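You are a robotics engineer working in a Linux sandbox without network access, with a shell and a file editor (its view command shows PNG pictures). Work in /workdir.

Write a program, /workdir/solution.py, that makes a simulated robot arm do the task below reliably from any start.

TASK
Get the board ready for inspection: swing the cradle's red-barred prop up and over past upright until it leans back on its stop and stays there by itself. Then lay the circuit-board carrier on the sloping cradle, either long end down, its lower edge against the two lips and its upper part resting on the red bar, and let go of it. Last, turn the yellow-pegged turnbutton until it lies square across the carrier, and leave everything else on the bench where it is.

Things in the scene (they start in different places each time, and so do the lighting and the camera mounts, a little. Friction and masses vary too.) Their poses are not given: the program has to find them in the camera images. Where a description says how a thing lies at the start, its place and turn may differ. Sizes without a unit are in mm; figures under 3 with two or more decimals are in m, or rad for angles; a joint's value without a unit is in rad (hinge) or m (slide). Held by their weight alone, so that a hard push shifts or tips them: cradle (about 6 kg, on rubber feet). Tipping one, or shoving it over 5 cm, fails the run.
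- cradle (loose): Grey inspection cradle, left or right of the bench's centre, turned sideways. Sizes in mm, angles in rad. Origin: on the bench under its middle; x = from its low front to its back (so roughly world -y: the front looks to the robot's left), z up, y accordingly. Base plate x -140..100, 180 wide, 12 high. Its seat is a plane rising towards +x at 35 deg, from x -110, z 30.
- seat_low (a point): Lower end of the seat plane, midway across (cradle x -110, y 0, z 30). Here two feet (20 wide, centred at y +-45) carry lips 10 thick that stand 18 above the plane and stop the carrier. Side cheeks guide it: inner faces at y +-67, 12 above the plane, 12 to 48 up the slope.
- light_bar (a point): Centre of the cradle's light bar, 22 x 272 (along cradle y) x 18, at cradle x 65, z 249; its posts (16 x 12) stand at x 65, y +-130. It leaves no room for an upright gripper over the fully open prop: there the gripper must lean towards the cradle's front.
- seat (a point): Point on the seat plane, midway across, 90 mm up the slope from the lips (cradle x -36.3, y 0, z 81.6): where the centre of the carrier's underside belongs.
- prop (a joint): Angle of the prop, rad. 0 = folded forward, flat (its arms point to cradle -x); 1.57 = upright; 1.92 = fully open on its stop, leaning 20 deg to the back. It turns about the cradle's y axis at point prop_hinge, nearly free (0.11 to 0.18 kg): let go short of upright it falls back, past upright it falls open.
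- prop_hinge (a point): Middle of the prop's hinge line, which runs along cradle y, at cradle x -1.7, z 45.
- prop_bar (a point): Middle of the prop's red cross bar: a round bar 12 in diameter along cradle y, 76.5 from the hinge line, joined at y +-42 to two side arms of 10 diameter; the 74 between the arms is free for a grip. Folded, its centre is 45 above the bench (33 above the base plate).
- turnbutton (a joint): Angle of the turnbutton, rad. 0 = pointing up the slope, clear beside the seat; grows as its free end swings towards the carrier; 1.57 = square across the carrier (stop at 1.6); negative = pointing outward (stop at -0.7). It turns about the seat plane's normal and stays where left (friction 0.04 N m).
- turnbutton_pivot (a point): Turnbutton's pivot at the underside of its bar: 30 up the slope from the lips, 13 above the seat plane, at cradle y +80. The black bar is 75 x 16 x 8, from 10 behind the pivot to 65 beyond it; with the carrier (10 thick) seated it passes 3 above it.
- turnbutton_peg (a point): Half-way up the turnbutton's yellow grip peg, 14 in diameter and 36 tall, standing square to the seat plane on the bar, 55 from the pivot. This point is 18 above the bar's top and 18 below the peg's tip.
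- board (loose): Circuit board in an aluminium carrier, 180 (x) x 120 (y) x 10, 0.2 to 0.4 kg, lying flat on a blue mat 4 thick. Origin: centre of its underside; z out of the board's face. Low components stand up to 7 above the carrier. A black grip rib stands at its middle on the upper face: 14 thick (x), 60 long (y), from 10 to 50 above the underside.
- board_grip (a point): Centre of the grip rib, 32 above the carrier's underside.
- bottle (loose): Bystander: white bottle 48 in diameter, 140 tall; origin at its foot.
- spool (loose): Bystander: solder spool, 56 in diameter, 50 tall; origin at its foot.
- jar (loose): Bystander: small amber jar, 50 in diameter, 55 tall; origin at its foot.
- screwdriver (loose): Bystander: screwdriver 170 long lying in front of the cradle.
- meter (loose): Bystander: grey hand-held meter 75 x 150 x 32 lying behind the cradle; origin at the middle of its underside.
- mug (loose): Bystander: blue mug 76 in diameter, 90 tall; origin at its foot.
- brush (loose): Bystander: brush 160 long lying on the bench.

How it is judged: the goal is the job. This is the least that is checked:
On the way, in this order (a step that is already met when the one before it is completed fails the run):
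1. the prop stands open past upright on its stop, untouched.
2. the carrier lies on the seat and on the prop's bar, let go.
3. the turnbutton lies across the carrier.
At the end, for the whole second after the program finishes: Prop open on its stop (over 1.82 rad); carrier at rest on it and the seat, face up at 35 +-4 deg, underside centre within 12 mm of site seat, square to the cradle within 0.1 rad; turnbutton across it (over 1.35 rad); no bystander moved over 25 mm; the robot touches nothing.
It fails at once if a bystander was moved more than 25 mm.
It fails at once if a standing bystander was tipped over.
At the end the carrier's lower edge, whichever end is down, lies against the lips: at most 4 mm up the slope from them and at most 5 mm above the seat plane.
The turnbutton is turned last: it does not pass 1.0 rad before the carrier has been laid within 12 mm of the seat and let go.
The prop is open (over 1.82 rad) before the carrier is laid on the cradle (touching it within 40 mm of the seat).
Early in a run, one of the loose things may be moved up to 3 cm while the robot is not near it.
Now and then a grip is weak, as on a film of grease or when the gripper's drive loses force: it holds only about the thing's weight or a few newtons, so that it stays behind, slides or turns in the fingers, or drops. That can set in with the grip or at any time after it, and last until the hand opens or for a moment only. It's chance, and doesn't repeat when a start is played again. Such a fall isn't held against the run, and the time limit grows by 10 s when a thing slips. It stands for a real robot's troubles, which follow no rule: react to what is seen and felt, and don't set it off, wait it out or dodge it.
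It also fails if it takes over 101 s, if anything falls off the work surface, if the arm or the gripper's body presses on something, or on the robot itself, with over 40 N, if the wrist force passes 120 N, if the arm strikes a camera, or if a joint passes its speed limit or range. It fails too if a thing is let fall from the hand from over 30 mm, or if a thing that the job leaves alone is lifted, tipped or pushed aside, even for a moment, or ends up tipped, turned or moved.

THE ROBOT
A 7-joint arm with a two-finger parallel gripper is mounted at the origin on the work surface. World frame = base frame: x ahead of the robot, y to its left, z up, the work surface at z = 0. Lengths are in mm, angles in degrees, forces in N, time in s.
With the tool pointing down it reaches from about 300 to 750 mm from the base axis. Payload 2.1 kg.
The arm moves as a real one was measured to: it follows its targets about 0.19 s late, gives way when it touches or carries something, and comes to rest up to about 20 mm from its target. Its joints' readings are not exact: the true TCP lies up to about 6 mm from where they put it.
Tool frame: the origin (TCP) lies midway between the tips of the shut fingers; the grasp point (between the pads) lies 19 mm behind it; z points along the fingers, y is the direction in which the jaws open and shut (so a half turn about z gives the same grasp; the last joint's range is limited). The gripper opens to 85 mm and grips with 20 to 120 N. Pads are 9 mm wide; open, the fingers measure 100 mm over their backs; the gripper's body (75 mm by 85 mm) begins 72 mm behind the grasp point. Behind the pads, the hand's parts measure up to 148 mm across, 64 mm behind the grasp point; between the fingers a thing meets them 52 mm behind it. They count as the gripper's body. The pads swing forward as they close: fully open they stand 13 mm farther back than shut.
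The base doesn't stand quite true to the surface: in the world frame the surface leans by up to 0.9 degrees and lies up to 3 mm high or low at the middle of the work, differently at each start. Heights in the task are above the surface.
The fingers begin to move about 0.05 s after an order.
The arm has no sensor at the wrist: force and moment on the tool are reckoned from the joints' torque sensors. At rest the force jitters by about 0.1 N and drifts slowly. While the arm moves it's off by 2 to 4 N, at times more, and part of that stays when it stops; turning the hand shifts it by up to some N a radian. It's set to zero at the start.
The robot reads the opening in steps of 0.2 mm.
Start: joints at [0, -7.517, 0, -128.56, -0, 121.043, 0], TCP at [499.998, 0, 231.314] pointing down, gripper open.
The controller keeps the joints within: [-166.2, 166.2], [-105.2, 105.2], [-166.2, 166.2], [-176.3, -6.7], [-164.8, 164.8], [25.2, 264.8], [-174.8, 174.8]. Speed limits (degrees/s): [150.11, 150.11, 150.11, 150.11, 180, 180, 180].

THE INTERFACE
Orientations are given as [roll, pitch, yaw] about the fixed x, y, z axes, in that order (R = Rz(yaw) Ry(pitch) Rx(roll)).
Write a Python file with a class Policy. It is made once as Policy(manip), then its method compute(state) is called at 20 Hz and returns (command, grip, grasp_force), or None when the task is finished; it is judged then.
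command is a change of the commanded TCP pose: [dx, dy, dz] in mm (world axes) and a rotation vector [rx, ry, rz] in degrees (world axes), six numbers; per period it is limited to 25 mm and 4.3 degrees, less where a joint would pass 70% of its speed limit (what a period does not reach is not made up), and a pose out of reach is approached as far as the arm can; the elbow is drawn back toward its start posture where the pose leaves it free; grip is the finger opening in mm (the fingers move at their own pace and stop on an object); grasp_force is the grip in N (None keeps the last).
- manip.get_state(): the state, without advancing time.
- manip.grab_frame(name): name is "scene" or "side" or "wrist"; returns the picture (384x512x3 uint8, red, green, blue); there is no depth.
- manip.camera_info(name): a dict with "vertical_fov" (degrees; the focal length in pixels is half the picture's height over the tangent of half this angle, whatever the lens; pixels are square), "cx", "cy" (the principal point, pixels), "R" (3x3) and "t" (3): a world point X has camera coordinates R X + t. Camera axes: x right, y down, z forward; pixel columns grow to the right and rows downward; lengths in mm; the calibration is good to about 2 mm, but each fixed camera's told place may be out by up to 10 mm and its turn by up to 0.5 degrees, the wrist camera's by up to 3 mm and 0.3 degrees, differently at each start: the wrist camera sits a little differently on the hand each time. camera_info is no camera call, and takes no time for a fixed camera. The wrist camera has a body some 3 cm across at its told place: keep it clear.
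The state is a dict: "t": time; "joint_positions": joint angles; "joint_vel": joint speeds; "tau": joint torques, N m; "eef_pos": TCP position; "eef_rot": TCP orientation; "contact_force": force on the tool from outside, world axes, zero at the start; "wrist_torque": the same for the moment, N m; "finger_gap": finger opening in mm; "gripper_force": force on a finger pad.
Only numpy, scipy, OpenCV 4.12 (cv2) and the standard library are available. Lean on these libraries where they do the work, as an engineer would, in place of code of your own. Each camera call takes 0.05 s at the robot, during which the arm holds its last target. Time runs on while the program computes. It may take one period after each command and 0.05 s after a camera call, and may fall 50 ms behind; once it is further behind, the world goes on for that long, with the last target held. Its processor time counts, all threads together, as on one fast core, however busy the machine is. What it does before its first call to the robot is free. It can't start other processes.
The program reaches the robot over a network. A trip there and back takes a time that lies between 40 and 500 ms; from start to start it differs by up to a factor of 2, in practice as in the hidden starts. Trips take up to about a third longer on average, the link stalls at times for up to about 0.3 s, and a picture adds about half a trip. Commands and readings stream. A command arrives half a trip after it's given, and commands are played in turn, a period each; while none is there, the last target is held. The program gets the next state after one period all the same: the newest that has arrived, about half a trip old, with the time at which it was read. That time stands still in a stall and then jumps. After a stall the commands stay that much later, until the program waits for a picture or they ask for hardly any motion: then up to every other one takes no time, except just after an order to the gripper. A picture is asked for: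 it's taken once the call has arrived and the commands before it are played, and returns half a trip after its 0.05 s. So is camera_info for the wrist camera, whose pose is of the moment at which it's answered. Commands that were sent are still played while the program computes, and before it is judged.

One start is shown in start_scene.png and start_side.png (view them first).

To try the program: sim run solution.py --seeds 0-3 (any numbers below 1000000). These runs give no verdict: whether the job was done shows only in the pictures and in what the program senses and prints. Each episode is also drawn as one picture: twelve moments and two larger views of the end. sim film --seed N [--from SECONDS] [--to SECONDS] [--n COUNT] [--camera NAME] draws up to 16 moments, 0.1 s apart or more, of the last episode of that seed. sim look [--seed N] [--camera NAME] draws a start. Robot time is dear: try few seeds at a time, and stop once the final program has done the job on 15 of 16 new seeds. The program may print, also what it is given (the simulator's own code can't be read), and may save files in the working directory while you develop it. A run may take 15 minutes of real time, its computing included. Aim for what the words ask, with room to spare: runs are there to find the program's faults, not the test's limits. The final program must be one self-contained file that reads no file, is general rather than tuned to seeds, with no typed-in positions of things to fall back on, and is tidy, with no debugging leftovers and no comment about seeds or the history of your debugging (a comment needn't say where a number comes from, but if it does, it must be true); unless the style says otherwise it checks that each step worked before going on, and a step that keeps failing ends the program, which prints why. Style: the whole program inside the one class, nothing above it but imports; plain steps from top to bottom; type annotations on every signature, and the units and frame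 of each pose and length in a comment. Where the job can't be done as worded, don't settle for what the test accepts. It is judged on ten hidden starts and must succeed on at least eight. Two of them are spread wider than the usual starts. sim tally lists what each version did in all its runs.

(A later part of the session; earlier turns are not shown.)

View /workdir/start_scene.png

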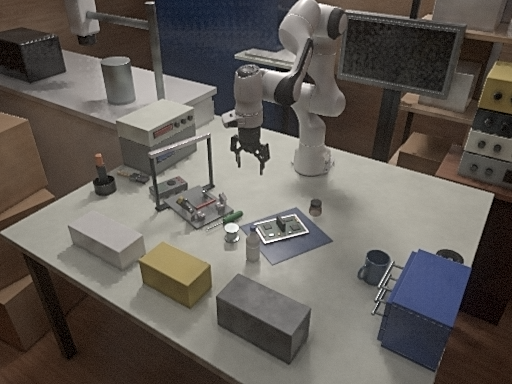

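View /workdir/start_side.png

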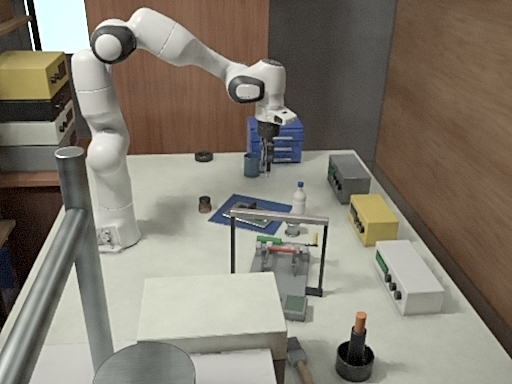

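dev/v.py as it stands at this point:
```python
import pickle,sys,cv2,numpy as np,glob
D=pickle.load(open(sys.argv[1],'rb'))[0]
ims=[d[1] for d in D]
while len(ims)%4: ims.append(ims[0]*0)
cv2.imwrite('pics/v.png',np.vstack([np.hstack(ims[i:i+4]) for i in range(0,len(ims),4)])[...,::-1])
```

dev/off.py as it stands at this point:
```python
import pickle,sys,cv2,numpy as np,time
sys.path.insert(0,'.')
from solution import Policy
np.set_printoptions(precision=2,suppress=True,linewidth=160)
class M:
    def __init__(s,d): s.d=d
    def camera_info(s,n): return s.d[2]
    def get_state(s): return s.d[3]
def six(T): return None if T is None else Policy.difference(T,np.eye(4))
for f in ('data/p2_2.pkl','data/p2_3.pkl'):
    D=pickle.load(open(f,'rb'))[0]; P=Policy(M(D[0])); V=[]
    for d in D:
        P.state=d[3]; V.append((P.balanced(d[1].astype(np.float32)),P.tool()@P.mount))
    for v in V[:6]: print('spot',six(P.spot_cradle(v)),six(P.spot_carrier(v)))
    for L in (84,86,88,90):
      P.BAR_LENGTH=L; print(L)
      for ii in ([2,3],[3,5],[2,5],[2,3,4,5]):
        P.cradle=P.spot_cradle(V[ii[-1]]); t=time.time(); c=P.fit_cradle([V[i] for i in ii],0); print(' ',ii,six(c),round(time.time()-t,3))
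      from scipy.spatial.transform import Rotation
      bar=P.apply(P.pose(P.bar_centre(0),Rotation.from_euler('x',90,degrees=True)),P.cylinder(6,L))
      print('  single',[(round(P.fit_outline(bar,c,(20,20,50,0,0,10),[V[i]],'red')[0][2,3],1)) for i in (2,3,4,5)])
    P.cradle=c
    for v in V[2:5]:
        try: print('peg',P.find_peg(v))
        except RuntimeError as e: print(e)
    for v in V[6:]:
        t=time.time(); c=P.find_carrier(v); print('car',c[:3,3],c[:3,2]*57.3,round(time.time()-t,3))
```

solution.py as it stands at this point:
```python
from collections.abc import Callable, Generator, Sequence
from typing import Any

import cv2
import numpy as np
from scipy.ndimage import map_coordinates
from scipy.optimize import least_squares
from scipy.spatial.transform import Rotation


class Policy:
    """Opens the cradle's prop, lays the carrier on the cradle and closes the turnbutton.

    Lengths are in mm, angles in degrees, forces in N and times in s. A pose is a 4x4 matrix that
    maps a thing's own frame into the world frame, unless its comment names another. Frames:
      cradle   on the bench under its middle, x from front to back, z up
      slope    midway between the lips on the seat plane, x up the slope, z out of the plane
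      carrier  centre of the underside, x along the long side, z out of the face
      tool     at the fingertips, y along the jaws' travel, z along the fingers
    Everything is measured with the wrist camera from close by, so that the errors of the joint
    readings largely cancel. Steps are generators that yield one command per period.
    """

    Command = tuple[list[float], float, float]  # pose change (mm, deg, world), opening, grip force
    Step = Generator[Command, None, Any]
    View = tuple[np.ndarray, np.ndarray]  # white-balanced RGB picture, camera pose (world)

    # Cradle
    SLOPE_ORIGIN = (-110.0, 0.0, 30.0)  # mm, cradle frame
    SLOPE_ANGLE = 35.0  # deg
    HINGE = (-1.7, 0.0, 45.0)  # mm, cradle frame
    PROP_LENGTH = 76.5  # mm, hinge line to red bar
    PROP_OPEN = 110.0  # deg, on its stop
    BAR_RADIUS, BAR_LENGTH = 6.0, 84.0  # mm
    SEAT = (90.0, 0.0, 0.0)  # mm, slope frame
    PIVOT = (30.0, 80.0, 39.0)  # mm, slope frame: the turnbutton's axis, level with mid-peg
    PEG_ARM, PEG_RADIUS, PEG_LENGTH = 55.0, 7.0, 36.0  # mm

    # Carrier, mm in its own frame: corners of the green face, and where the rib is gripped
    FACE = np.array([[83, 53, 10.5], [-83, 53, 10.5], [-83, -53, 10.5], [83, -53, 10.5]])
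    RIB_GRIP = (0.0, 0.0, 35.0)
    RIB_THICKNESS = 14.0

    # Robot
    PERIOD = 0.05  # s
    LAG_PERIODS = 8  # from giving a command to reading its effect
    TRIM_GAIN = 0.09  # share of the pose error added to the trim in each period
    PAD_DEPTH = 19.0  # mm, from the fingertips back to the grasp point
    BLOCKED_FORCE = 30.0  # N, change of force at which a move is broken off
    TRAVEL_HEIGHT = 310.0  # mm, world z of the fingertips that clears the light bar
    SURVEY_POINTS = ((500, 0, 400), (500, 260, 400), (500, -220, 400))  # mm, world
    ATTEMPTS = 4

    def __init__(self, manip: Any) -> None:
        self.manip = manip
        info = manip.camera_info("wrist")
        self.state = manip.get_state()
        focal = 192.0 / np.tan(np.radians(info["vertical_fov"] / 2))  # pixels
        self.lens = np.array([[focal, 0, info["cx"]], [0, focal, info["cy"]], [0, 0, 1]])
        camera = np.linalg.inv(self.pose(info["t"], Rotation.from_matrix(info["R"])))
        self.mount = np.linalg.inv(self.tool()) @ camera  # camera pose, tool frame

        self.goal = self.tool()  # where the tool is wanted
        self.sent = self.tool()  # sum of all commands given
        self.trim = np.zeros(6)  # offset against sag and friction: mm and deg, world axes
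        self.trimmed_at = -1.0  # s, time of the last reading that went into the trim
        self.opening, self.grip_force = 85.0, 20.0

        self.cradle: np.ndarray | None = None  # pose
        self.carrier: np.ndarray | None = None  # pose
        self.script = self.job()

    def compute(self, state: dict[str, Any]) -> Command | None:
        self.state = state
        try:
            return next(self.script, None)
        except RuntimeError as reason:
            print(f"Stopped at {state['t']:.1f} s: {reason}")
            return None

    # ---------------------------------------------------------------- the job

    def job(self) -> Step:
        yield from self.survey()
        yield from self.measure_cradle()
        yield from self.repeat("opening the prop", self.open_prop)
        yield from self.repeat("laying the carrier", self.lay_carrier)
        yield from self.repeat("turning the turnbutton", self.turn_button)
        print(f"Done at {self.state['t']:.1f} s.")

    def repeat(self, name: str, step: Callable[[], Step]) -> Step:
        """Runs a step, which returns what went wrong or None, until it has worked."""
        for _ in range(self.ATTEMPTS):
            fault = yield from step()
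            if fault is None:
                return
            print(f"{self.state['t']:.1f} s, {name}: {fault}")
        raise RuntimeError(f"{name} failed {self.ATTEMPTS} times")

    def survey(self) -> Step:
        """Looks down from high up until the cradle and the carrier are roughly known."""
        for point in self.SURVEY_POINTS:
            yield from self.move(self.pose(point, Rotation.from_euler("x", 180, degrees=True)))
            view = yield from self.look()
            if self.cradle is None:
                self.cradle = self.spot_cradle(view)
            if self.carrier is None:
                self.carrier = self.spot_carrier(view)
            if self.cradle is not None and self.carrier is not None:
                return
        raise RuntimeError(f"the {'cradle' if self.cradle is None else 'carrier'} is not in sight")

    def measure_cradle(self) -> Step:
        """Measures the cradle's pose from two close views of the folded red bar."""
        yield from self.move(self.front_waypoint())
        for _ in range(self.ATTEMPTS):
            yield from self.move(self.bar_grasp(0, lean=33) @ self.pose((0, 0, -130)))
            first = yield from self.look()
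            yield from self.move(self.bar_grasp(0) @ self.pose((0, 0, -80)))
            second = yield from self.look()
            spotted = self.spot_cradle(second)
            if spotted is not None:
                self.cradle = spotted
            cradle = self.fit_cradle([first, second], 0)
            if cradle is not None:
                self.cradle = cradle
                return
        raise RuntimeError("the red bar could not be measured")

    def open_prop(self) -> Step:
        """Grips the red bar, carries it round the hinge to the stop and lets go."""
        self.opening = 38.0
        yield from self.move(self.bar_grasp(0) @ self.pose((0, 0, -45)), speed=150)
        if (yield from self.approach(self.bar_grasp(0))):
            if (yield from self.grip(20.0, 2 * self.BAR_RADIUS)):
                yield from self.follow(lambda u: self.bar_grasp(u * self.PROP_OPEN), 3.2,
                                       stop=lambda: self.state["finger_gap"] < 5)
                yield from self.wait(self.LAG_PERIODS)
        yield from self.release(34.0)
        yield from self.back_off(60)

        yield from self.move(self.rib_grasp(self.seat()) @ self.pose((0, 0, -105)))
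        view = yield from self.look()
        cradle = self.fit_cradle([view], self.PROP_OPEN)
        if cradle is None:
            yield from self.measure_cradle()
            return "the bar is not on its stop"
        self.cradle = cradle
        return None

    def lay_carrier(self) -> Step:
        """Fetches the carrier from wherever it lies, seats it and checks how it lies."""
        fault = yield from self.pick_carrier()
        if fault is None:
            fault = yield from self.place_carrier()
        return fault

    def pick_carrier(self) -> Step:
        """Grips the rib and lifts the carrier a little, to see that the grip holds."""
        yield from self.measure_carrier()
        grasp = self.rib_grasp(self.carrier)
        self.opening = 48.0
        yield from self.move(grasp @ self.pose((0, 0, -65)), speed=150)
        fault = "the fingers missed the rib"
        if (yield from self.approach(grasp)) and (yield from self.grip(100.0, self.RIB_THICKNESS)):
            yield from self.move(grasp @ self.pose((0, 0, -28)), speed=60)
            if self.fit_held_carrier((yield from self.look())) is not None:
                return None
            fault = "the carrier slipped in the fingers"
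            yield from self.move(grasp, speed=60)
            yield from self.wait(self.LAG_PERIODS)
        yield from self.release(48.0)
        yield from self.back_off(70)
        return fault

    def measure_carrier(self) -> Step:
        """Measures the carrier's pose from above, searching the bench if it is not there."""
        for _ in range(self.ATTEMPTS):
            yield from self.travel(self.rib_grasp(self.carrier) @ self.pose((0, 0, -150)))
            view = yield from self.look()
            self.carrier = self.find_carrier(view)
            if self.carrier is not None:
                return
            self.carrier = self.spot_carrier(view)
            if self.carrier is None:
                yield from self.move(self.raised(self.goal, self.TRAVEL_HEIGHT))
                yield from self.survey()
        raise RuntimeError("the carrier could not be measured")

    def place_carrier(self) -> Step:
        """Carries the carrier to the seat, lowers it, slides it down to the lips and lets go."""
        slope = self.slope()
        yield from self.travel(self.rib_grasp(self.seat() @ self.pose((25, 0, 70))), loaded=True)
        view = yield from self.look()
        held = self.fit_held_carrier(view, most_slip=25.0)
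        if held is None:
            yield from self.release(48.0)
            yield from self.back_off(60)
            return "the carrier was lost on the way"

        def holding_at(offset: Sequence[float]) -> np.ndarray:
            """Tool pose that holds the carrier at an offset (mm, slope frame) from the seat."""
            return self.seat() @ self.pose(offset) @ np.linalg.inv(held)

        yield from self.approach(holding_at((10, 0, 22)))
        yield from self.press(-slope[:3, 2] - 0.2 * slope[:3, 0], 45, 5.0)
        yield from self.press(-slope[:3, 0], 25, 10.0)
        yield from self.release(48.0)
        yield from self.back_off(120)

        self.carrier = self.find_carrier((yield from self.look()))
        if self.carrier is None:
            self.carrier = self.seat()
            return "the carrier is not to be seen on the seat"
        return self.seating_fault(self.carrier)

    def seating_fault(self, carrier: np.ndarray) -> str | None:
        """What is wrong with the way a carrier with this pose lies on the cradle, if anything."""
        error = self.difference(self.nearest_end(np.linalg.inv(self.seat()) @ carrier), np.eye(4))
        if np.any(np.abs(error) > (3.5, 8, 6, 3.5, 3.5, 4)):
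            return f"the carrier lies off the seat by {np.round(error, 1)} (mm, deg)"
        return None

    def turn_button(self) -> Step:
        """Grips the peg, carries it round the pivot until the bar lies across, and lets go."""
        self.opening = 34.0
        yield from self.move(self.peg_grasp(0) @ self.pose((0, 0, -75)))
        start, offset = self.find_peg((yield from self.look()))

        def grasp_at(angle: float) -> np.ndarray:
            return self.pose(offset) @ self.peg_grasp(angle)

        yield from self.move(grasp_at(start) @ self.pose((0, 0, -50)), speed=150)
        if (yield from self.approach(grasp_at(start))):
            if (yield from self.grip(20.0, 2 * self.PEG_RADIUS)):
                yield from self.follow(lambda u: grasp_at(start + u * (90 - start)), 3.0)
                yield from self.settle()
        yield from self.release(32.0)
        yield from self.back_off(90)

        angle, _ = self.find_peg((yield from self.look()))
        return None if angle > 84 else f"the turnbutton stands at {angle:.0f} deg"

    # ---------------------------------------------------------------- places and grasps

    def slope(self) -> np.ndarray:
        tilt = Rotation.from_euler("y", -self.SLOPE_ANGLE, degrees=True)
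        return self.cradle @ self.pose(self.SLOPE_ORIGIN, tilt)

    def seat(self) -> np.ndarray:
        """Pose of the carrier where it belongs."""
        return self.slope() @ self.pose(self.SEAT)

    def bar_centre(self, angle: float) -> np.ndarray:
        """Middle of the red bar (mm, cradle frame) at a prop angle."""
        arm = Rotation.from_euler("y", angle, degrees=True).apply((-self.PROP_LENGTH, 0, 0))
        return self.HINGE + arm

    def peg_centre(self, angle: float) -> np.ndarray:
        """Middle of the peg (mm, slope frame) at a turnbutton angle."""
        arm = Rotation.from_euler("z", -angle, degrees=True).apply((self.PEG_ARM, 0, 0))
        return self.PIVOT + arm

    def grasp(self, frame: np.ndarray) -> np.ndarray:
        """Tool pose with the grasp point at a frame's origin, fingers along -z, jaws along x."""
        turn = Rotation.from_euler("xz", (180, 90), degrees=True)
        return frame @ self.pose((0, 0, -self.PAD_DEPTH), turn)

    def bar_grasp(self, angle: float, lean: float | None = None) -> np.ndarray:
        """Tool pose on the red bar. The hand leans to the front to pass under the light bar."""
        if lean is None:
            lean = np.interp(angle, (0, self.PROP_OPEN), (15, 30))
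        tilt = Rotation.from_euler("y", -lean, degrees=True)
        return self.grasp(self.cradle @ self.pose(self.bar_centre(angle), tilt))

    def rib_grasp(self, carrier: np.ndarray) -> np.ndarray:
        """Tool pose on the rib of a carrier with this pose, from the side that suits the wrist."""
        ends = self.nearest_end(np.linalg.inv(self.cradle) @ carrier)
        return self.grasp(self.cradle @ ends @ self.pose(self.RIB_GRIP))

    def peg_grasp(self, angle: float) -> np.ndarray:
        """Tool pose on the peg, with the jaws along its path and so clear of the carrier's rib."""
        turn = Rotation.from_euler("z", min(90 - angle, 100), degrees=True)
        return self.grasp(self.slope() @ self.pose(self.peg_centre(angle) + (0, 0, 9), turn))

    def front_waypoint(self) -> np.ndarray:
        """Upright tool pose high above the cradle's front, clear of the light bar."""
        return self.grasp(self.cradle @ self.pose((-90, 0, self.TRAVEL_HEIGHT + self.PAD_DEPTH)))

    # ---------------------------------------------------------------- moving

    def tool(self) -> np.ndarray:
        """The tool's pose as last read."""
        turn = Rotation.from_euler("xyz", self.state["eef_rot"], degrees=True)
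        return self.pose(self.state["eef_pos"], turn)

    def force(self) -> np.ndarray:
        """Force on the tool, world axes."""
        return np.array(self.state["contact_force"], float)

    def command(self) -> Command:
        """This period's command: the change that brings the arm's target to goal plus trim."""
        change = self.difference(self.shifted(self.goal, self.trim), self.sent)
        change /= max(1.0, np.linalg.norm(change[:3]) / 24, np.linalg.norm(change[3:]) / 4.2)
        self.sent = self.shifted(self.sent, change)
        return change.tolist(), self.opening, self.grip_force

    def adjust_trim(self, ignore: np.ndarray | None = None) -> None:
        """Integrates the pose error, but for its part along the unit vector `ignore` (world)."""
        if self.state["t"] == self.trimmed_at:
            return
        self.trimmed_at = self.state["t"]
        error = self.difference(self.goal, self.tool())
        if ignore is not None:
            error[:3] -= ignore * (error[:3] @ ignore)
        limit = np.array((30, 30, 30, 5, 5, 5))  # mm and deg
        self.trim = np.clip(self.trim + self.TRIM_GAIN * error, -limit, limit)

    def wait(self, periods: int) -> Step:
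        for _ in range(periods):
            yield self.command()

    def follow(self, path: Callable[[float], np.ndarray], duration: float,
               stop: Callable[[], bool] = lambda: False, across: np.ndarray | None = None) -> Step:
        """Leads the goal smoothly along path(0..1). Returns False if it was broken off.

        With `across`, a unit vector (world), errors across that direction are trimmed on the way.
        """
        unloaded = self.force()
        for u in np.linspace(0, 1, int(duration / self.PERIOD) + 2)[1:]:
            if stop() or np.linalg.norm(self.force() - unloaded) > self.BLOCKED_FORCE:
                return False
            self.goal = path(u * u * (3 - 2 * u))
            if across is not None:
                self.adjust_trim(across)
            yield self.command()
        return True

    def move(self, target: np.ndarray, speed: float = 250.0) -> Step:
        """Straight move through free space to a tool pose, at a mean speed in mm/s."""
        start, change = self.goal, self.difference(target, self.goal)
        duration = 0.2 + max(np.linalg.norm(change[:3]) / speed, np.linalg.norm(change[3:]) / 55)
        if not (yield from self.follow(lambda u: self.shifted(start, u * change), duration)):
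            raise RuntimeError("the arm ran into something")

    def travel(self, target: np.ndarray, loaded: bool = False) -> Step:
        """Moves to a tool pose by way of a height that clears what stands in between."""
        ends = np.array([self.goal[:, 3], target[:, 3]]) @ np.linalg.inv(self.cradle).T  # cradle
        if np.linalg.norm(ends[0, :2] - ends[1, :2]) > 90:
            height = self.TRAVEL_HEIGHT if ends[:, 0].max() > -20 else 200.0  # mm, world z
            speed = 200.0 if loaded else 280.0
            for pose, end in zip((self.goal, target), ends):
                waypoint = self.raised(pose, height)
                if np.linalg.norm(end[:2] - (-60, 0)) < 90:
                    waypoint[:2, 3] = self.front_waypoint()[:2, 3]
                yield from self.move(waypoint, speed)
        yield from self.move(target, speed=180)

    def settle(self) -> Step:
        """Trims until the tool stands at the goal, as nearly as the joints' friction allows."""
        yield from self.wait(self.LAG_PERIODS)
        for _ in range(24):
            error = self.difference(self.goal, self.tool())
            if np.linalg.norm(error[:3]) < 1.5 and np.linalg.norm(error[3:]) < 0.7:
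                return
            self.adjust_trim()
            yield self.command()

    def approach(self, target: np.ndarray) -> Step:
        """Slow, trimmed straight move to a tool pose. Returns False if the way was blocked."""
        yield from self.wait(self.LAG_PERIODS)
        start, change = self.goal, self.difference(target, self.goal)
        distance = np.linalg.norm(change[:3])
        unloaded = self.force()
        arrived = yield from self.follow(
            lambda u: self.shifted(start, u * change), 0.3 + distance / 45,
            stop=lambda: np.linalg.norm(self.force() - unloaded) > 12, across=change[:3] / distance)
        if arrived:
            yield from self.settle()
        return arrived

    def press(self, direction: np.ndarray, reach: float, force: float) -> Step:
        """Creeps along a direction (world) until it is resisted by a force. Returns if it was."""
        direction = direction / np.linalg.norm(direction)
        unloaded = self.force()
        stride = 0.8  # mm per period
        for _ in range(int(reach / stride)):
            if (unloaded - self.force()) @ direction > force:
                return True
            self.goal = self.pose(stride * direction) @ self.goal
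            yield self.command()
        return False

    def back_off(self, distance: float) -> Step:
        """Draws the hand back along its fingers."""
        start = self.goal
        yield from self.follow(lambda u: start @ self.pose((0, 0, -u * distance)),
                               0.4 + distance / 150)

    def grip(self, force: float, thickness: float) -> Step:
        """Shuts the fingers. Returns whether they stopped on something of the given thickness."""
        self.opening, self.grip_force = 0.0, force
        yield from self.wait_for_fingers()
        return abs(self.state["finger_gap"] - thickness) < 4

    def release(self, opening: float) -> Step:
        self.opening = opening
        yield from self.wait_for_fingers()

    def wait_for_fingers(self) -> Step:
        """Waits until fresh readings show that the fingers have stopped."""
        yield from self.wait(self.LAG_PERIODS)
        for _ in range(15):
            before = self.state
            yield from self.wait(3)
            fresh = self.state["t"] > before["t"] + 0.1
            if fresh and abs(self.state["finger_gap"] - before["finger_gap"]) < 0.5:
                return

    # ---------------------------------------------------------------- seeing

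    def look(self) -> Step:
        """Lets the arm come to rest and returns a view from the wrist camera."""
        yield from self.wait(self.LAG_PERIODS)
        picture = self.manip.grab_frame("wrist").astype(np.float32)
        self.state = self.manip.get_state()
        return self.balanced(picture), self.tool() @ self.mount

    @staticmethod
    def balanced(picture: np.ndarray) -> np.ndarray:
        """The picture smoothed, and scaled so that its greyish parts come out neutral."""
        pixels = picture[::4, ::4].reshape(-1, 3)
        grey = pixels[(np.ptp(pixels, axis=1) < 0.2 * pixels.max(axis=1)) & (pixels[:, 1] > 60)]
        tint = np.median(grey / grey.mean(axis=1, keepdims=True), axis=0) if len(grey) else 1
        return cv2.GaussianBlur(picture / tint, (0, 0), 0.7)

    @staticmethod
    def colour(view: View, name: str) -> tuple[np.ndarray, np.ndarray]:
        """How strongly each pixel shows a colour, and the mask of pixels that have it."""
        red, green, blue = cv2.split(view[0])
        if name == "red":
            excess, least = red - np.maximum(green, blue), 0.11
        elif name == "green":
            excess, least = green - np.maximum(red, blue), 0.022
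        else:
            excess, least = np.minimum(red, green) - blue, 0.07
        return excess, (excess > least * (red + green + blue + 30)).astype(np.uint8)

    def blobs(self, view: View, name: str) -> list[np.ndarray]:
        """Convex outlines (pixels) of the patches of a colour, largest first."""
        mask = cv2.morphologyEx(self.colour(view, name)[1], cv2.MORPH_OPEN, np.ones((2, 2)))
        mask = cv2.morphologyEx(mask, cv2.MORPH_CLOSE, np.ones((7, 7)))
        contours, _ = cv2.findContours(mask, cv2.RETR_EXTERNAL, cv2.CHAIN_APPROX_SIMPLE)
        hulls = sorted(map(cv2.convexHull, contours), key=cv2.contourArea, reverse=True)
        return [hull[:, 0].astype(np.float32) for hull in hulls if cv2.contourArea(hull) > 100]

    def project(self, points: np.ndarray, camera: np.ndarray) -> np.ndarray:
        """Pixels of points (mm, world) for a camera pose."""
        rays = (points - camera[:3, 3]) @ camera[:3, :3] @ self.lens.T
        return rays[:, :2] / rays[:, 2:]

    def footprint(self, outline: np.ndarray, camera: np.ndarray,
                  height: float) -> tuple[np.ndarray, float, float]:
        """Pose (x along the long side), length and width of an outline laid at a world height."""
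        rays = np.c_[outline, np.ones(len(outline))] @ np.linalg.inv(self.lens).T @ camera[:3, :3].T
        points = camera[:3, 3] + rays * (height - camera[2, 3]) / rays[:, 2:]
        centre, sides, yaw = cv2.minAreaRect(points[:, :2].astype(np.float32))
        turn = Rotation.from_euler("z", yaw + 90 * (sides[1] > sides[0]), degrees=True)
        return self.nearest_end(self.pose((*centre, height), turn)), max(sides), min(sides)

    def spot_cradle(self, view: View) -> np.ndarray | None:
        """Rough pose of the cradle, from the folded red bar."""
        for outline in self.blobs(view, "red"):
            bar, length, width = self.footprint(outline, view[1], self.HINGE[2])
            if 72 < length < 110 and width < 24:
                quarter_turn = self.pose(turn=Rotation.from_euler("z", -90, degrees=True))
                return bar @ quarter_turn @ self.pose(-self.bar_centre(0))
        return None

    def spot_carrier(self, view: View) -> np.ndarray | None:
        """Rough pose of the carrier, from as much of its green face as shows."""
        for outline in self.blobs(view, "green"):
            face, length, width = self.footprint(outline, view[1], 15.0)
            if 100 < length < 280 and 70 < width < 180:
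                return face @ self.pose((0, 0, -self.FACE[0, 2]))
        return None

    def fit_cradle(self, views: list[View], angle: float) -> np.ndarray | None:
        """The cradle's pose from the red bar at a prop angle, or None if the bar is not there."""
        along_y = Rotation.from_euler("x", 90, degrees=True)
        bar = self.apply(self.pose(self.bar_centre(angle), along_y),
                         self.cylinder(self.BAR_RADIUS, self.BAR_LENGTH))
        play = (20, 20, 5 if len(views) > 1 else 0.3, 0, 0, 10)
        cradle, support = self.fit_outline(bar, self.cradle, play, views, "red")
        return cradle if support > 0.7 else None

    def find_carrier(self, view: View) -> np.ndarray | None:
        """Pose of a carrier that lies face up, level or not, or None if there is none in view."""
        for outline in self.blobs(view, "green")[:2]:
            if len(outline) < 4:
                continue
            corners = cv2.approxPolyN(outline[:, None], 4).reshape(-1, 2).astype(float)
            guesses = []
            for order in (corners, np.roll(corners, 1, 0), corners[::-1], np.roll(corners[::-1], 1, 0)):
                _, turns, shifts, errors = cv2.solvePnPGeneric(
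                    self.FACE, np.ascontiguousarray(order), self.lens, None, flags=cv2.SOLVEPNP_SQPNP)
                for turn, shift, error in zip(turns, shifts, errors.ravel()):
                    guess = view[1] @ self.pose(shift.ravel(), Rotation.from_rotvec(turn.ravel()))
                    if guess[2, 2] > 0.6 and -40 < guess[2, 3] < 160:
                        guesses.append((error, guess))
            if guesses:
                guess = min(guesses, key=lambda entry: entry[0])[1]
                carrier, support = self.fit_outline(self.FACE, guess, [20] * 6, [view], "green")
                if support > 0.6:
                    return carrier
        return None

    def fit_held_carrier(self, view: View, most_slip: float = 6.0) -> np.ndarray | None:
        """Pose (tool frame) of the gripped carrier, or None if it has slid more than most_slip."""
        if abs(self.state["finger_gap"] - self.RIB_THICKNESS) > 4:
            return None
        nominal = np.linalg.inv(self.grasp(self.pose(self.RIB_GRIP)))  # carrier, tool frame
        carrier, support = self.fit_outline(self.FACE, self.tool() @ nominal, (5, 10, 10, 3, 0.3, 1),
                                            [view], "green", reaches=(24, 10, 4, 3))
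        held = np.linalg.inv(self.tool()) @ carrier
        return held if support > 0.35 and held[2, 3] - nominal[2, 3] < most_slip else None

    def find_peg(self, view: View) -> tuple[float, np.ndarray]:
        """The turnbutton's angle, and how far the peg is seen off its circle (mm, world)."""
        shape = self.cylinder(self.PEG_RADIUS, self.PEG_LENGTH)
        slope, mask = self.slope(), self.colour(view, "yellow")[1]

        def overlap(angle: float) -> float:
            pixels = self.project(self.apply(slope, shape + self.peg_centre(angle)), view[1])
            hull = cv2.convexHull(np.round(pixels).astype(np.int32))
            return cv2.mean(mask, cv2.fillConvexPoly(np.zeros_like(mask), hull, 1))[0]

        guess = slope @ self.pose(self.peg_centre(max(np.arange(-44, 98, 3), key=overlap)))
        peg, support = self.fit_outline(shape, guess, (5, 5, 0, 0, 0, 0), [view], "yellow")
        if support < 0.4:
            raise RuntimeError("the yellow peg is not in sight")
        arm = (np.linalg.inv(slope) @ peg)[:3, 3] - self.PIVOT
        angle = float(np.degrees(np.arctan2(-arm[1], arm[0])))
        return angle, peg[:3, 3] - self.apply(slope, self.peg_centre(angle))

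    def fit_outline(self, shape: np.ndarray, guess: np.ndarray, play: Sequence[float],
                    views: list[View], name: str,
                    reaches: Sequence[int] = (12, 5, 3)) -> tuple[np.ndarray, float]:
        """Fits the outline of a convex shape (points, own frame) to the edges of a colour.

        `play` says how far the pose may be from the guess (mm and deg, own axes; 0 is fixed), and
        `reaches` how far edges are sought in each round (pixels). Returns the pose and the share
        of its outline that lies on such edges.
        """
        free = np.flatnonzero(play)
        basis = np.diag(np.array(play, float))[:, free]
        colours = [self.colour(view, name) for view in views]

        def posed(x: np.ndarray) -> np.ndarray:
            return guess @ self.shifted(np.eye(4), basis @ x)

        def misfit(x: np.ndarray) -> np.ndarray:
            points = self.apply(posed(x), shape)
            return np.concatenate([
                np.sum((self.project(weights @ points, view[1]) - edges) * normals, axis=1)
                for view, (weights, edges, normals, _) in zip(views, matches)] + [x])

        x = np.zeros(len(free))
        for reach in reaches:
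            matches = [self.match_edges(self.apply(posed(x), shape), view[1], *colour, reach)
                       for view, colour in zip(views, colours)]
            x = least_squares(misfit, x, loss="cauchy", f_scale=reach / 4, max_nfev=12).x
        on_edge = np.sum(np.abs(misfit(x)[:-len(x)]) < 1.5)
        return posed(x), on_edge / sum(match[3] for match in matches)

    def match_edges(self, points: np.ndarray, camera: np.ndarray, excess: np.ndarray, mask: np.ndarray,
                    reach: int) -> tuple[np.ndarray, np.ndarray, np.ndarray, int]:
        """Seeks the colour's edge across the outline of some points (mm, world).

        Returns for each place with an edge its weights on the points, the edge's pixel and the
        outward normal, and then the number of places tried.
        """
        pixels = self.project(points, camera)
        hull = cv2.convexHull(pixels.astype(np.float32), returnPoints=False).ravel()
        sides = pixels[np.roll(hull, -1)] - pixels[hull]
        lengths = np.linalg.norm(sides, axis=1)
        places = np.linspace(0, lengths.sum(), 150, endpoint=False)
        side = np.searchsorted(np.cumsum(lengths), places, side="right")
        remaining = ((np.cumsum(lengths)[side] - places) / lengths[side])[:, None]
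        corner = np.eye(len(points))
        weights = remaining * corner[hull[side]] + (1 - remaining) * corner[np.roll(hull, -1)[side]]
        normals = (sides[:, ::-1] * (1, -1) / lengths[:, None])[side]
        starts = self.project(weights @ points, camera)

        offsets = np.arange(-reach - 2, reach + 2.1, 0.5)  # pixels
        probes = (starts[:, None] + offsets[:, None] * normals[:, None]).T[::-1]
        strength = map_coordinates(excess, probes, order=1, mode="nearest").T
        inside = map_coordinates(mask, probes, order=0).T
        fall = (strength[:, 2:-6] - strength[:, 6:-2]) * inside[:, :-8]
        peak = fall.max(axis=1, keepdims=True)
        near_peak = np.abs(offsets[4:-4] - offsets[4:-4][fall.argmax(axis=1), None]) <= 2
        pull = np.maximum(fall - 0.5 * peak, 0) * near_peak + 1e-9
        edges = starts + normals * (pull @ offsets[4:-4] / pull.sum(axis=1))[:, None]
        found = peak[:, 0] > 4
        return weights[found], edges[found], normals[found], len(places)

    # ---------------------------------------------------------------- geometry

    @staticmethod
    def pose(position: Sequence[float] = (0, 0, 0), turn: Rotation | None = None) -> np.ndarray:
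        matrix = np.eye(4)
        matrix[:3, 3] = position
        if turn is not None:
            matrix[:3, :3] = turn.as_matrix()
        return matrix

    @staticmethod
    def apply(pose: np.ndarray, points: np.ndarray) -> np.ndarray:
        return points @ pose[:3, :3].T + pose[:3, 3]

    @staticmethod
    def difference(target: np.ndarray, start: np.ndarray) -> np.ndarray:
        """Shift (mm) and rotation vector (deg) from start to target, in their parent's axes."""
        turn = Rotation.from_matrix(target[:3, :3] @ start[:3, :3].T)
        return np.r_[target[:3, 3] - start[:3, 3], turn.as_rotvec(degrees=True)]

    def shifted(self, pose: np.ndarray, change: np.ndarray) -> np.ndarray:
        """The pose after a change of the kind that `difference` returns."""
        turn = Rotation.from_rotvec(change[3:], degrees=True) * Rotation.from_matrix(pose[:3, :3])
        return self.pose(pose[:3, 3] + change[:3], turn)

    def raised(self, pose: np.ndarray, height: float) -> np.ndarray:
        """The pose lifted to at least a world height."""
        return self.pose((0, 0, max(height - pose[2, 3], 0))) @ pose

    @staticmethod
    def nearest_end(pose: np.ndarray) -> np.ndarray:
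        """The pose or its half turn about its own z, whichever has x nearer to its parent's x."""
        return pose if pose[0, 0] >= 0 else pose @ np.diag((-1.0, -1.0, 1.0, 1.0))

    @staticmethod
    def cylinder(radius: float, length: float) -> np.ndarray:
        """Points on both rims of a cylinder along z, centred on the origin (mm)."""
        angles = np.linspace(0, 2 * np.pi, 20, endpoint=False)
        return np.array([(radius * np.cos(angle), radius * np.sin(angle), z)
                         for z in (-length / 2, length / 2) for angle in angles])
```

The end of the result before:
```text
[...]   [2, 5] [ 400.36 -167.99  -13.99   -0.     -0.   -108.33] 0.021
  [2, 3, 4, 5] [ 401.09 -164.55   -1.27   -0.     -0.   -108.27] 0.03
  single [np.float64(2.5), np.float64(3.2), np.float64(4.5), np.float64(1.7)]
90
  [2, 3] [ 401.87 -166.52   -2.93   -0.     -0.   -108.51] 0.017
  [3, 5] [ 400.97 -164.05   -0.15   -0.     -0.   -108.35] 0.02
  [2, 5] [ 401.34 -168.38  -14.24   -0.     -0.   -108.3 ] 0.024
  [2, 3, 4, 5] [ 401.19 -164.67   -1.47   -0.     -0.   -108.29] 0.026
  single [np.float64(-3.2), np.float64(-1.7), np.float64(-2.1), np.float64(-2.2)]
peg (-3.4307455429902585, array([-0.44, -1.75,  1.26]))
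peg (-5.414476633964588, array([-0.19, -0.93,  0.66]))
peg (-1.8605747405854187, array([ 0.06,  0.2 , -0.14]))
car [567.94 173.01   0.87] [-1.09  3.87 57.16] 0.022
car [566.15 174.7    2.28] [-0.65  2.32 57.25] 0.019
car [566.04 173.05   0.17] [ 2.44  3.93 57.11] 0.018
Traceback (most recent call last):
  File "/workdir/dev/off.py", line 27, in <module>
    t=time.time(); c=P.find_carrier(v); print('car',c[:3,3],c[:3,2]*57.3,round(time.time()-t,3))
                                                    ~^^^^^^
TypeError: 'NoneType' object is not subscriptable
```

```bash
cd /workdir; python3 - <<'E'
s=open('solution.py').read()
a=s.index('        """How strongly each pixel'); b=s.index('    def blobs')
s=s[:a]+'''        """An image that falls off at a colour's edges, and the mask of pixels of that colour."""
        red, green, blue = cv2.split(view[0])
        total = red + green + blue + 30
        if name == "red":
            contrast = red - np.maximum(green, blue)
            mask = contrast > 0.11 * total
        elif name == "yellow":
            contrast = np.minimum(red, green) - blue
            mask = contrast > 0.07 * total
        else:
            contrast = -red  # the green face is dark beside its bright frame
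            mask = green - np.maximum(red, blue) > 0.022 * total
        return contrast, mask.astype(np.uint8)

'''+s[b:]
s=s.replace('excess','contrast').replace('6.0, 84.0','6.0, 90.0')
open('solution.py','w').write(s)
E
sed -i 's/(84,86,88,90)/(89,90,91,92)/; s/print(.car.,c\[:3,3\],c\[:3,2\]\*57.3,/print("car",None if c is None else (c[:3,3],c[:3,2]*57.3),/' dev/off.py; python3 dev/off.py; python3 dev/v.py data/p2_2.pkl
```

View /workdir/pics/v.png

```text
spot [ 404.12 -165.03    0.     -0.     -0.   -107.9 ] [570.8  172.38   4.5    0.     0.   -37.73]
spot [ 402.97 -166.21    0.     -0.     -0.   -108.19] [597.33 149.13   4.5    0.     0.    52.86]
spot [ 403.95 -165.01    0.     -0.     -0.   -107.81] None
spot [ 405.26 -163.9     0.     -0.     -0.   -108.46] None
spot [ 400.23 -161.03    0.     -0.     -0.   -108.23] None
spot [ 403.08 -163.7     0.     -0.     -0.   -108.16] None
89
  [2, 3] [ 401.87 -166.5    -2.88   -0.     -0.   -108.51] 0.019
  [3, 5] [ 401.37 -164.16   -0.12   -0.     -0.   -108.34] 0.017
  [2, 5] [ 400.92 -168.2   -14.11   -0.     -0.   -108.31] 0.023
  [2, 3, 4, 5] [ 401.21 -164.61   -1.3    -0.     -0.   -108.29] 0.025
  single [np.float64(-0.2), np.float64(0.8), np.float64(1.3), np.float64(-0.1)]
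90
  [2, 3] [ 401.87 -166.52   -2.93   -0.     -0.   -108.51] 0.016
  [3, 5] [ 400.97 -164.05   -0.15   -0.     -0.   -108.35] 0.016
  [2, 5] [ 401.34 -168.38  -14.24   -0.     -0.   -108.3 ] 0.023
  [2, 3, 4, 5] [ 401.19 -164.67   -1.47   -0.     -0.   -108.29] 0.024
  single [np.float64(-3.2), np.float64(-1.7), np.float64(-2.1), np.float64(-2.2)]
91
  [2, 3] [ 401.7  -166.47   -2.95   -0.     -0.   -108.52] 0.016
  [3, 5] [ 401.37 -164.2    -0.2    -0.     -0.   -108.35] 0.016
  [2, 5] [ 401.81 -168.48  -14.08   -0.     -0.   -108.28] 0.022
  [2, 3, 4, 5] [ 401.19 -164.75   -1.65   -0.     -0.   -108.32] 0.024
  single [np.float64(-6.2), np.float64(-4.6), np.float64(-5.2), np.float64(-4.1)]
92
  [2, 3] [ 401.98 -166.58   -2.99   -0.     -0.   -108.53] 0.017
  [3, 5] [ 401.78 -164.36   -0.24   -0.     -0.   -108.35] 0.016
  [2, 5] [ 402.47 -168.61  -13.77   -0.     -0.   -108.28] 0.02
  [2, 3, 4, 5] [ 401.4  -164.83   -1.64   -0.     -0.   -108.35] 0.026
  single [np.float64(-9.0), np.float64(-7.2), np.float64(-8.4), np.float64(-6.4)]
peg (-3.269042535080069, array([-0.42, -1.65,  1.19]))
peg (-5.234699908604412, array([-0.19, -0.91,  0.65]))
peg (-1.6169734595238967, array([ 0.07,  0.23, -0.17]))
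car (array([564.96, 175.69,  -6.7 ]), array([ 8.06, -8.37, 56.11])) 0.024
car (array([565.95, 174.6 ,   3.67]), array([-0.56,  1.49, 57.28])) 0.022
car (array([564.05, 174.04,  -1.  ]), array([ 6.59,  0.05, 56.92])) 0.022
car None 0.027
car (array([562.32, 176.35,   4.45]), array([-0.15,  3.13, 57.21])) 0.02
spot [436.29 250.83   0.     0.     0.   -84.95] [ 472.39 -317.76    4.5     0.      0.    -18.13]
spot [435.18 255.04   0.     0.     0.   -87.09] None
spot [435.15 254.26   0.     0.     0.   -86.34] None
spot [431.93 254.06   0.     0.     0.   -88.25] [ 475.68 -308.63    4.5     0.      0.    -22.65]
spot [430.1  255.37   0.     0.     0.   -87.25] None
spot [432.63 255.27   0.     0.     0.   -86.69] None
89
  [2, 3] [429.97 253.88   1.38   0.     0.   -87.71] 0.018
  [3, 5] [428.12 256.09   4.32   0.     0.   -87.75] 0.02
  [2, 5] [434.48 252.2   -9.43   0.     0.   -87.26] 0.022
  [2, 3, 4, 5] [429.31 255.06   2.4    0.     0.   -87.83] 0.026
  single [np.float64(3.1), np.float64(3.9), np.float64(5.2), np.float64(1.9)]
90
  [2, 3] [430.3  253.86   1.3    0.     0.   -87.73] 0.016
  [3, 5] [427.92 256.02   4.17   0.     0.   -87.76] 0.018
  [2, 5] [434.23 252.14  -9.64   0.     0.   -87.27] 0.025
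  [2, 3, 4, 5] [429.73 254.98   2.23   0.     0.   -87.85] 0.024
  single [np.float64(0.6), np.float64(1.6), np.float64(2.0), np.float64(0.5)]
91
  [2, 3] [430.44 253.8    1.14   0.     0.   -87.74] 0.016
  [3, 5] [428.44 256.04   4.19   0.     0.   -87.76] 0.017
  [2, 5] [432.51 252.25  -8.87   0.     0.   -87.27] 0.022
  [2, 3, 4, 5] [429.8  254.84   1.91   0.     0.   -87.85] 0.022
  single [np.float64(-2.0), np.float64(-1.0), np.float64(-1.2), np.float64(-1.2)]
92
  [2, 3] [430.65 253.78   1.08   0.     0.   -87.74] 0.015
  [3, 5] [428.68 256.     4.08   0.     0.   -87.76] 0.016
  [2, 5] [432.93 252.15  -9.33   0.     0.   -87.28] 0.017
  [2, 3, 4, 5] [429.18 254.82   1.91   0.     0.   -87.86] 0.022
  single [np.float64(-4.6), np.float64(-3.4), np.float64(-4.4), np.float64(-3.1)]
peg (-3.9129820722628845, array([-0.08,  0.68, -0.48]))
peg (-5.12049064518929, array([ 0.31, -2.08,  1.46]))
peg (0.08356339925033207, array([ 0.01, -0.21,  0.15]))
car (array([ 476.5 , -319.53,  -12.79]), array([ 8.63, -3.61, 56.53])) 0.027
car (array([ 469.6 , -314.69,   -1.56]), array([-0.99,  3.27, 57.2 ])) 0.021
car (array([ 469.37, -316.24,    0.7 ]), array([-2.61, -1.13, 57.23])) 0.025
car (array([ 478.24, -312.35,  -17.22]), array([ 2.1 , -5.23, 57.02])) 0.022
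car (array([ 468.43, -313.91,   -1.59]), array([ 1.04,  1.16, 57.28])) 0.019
```

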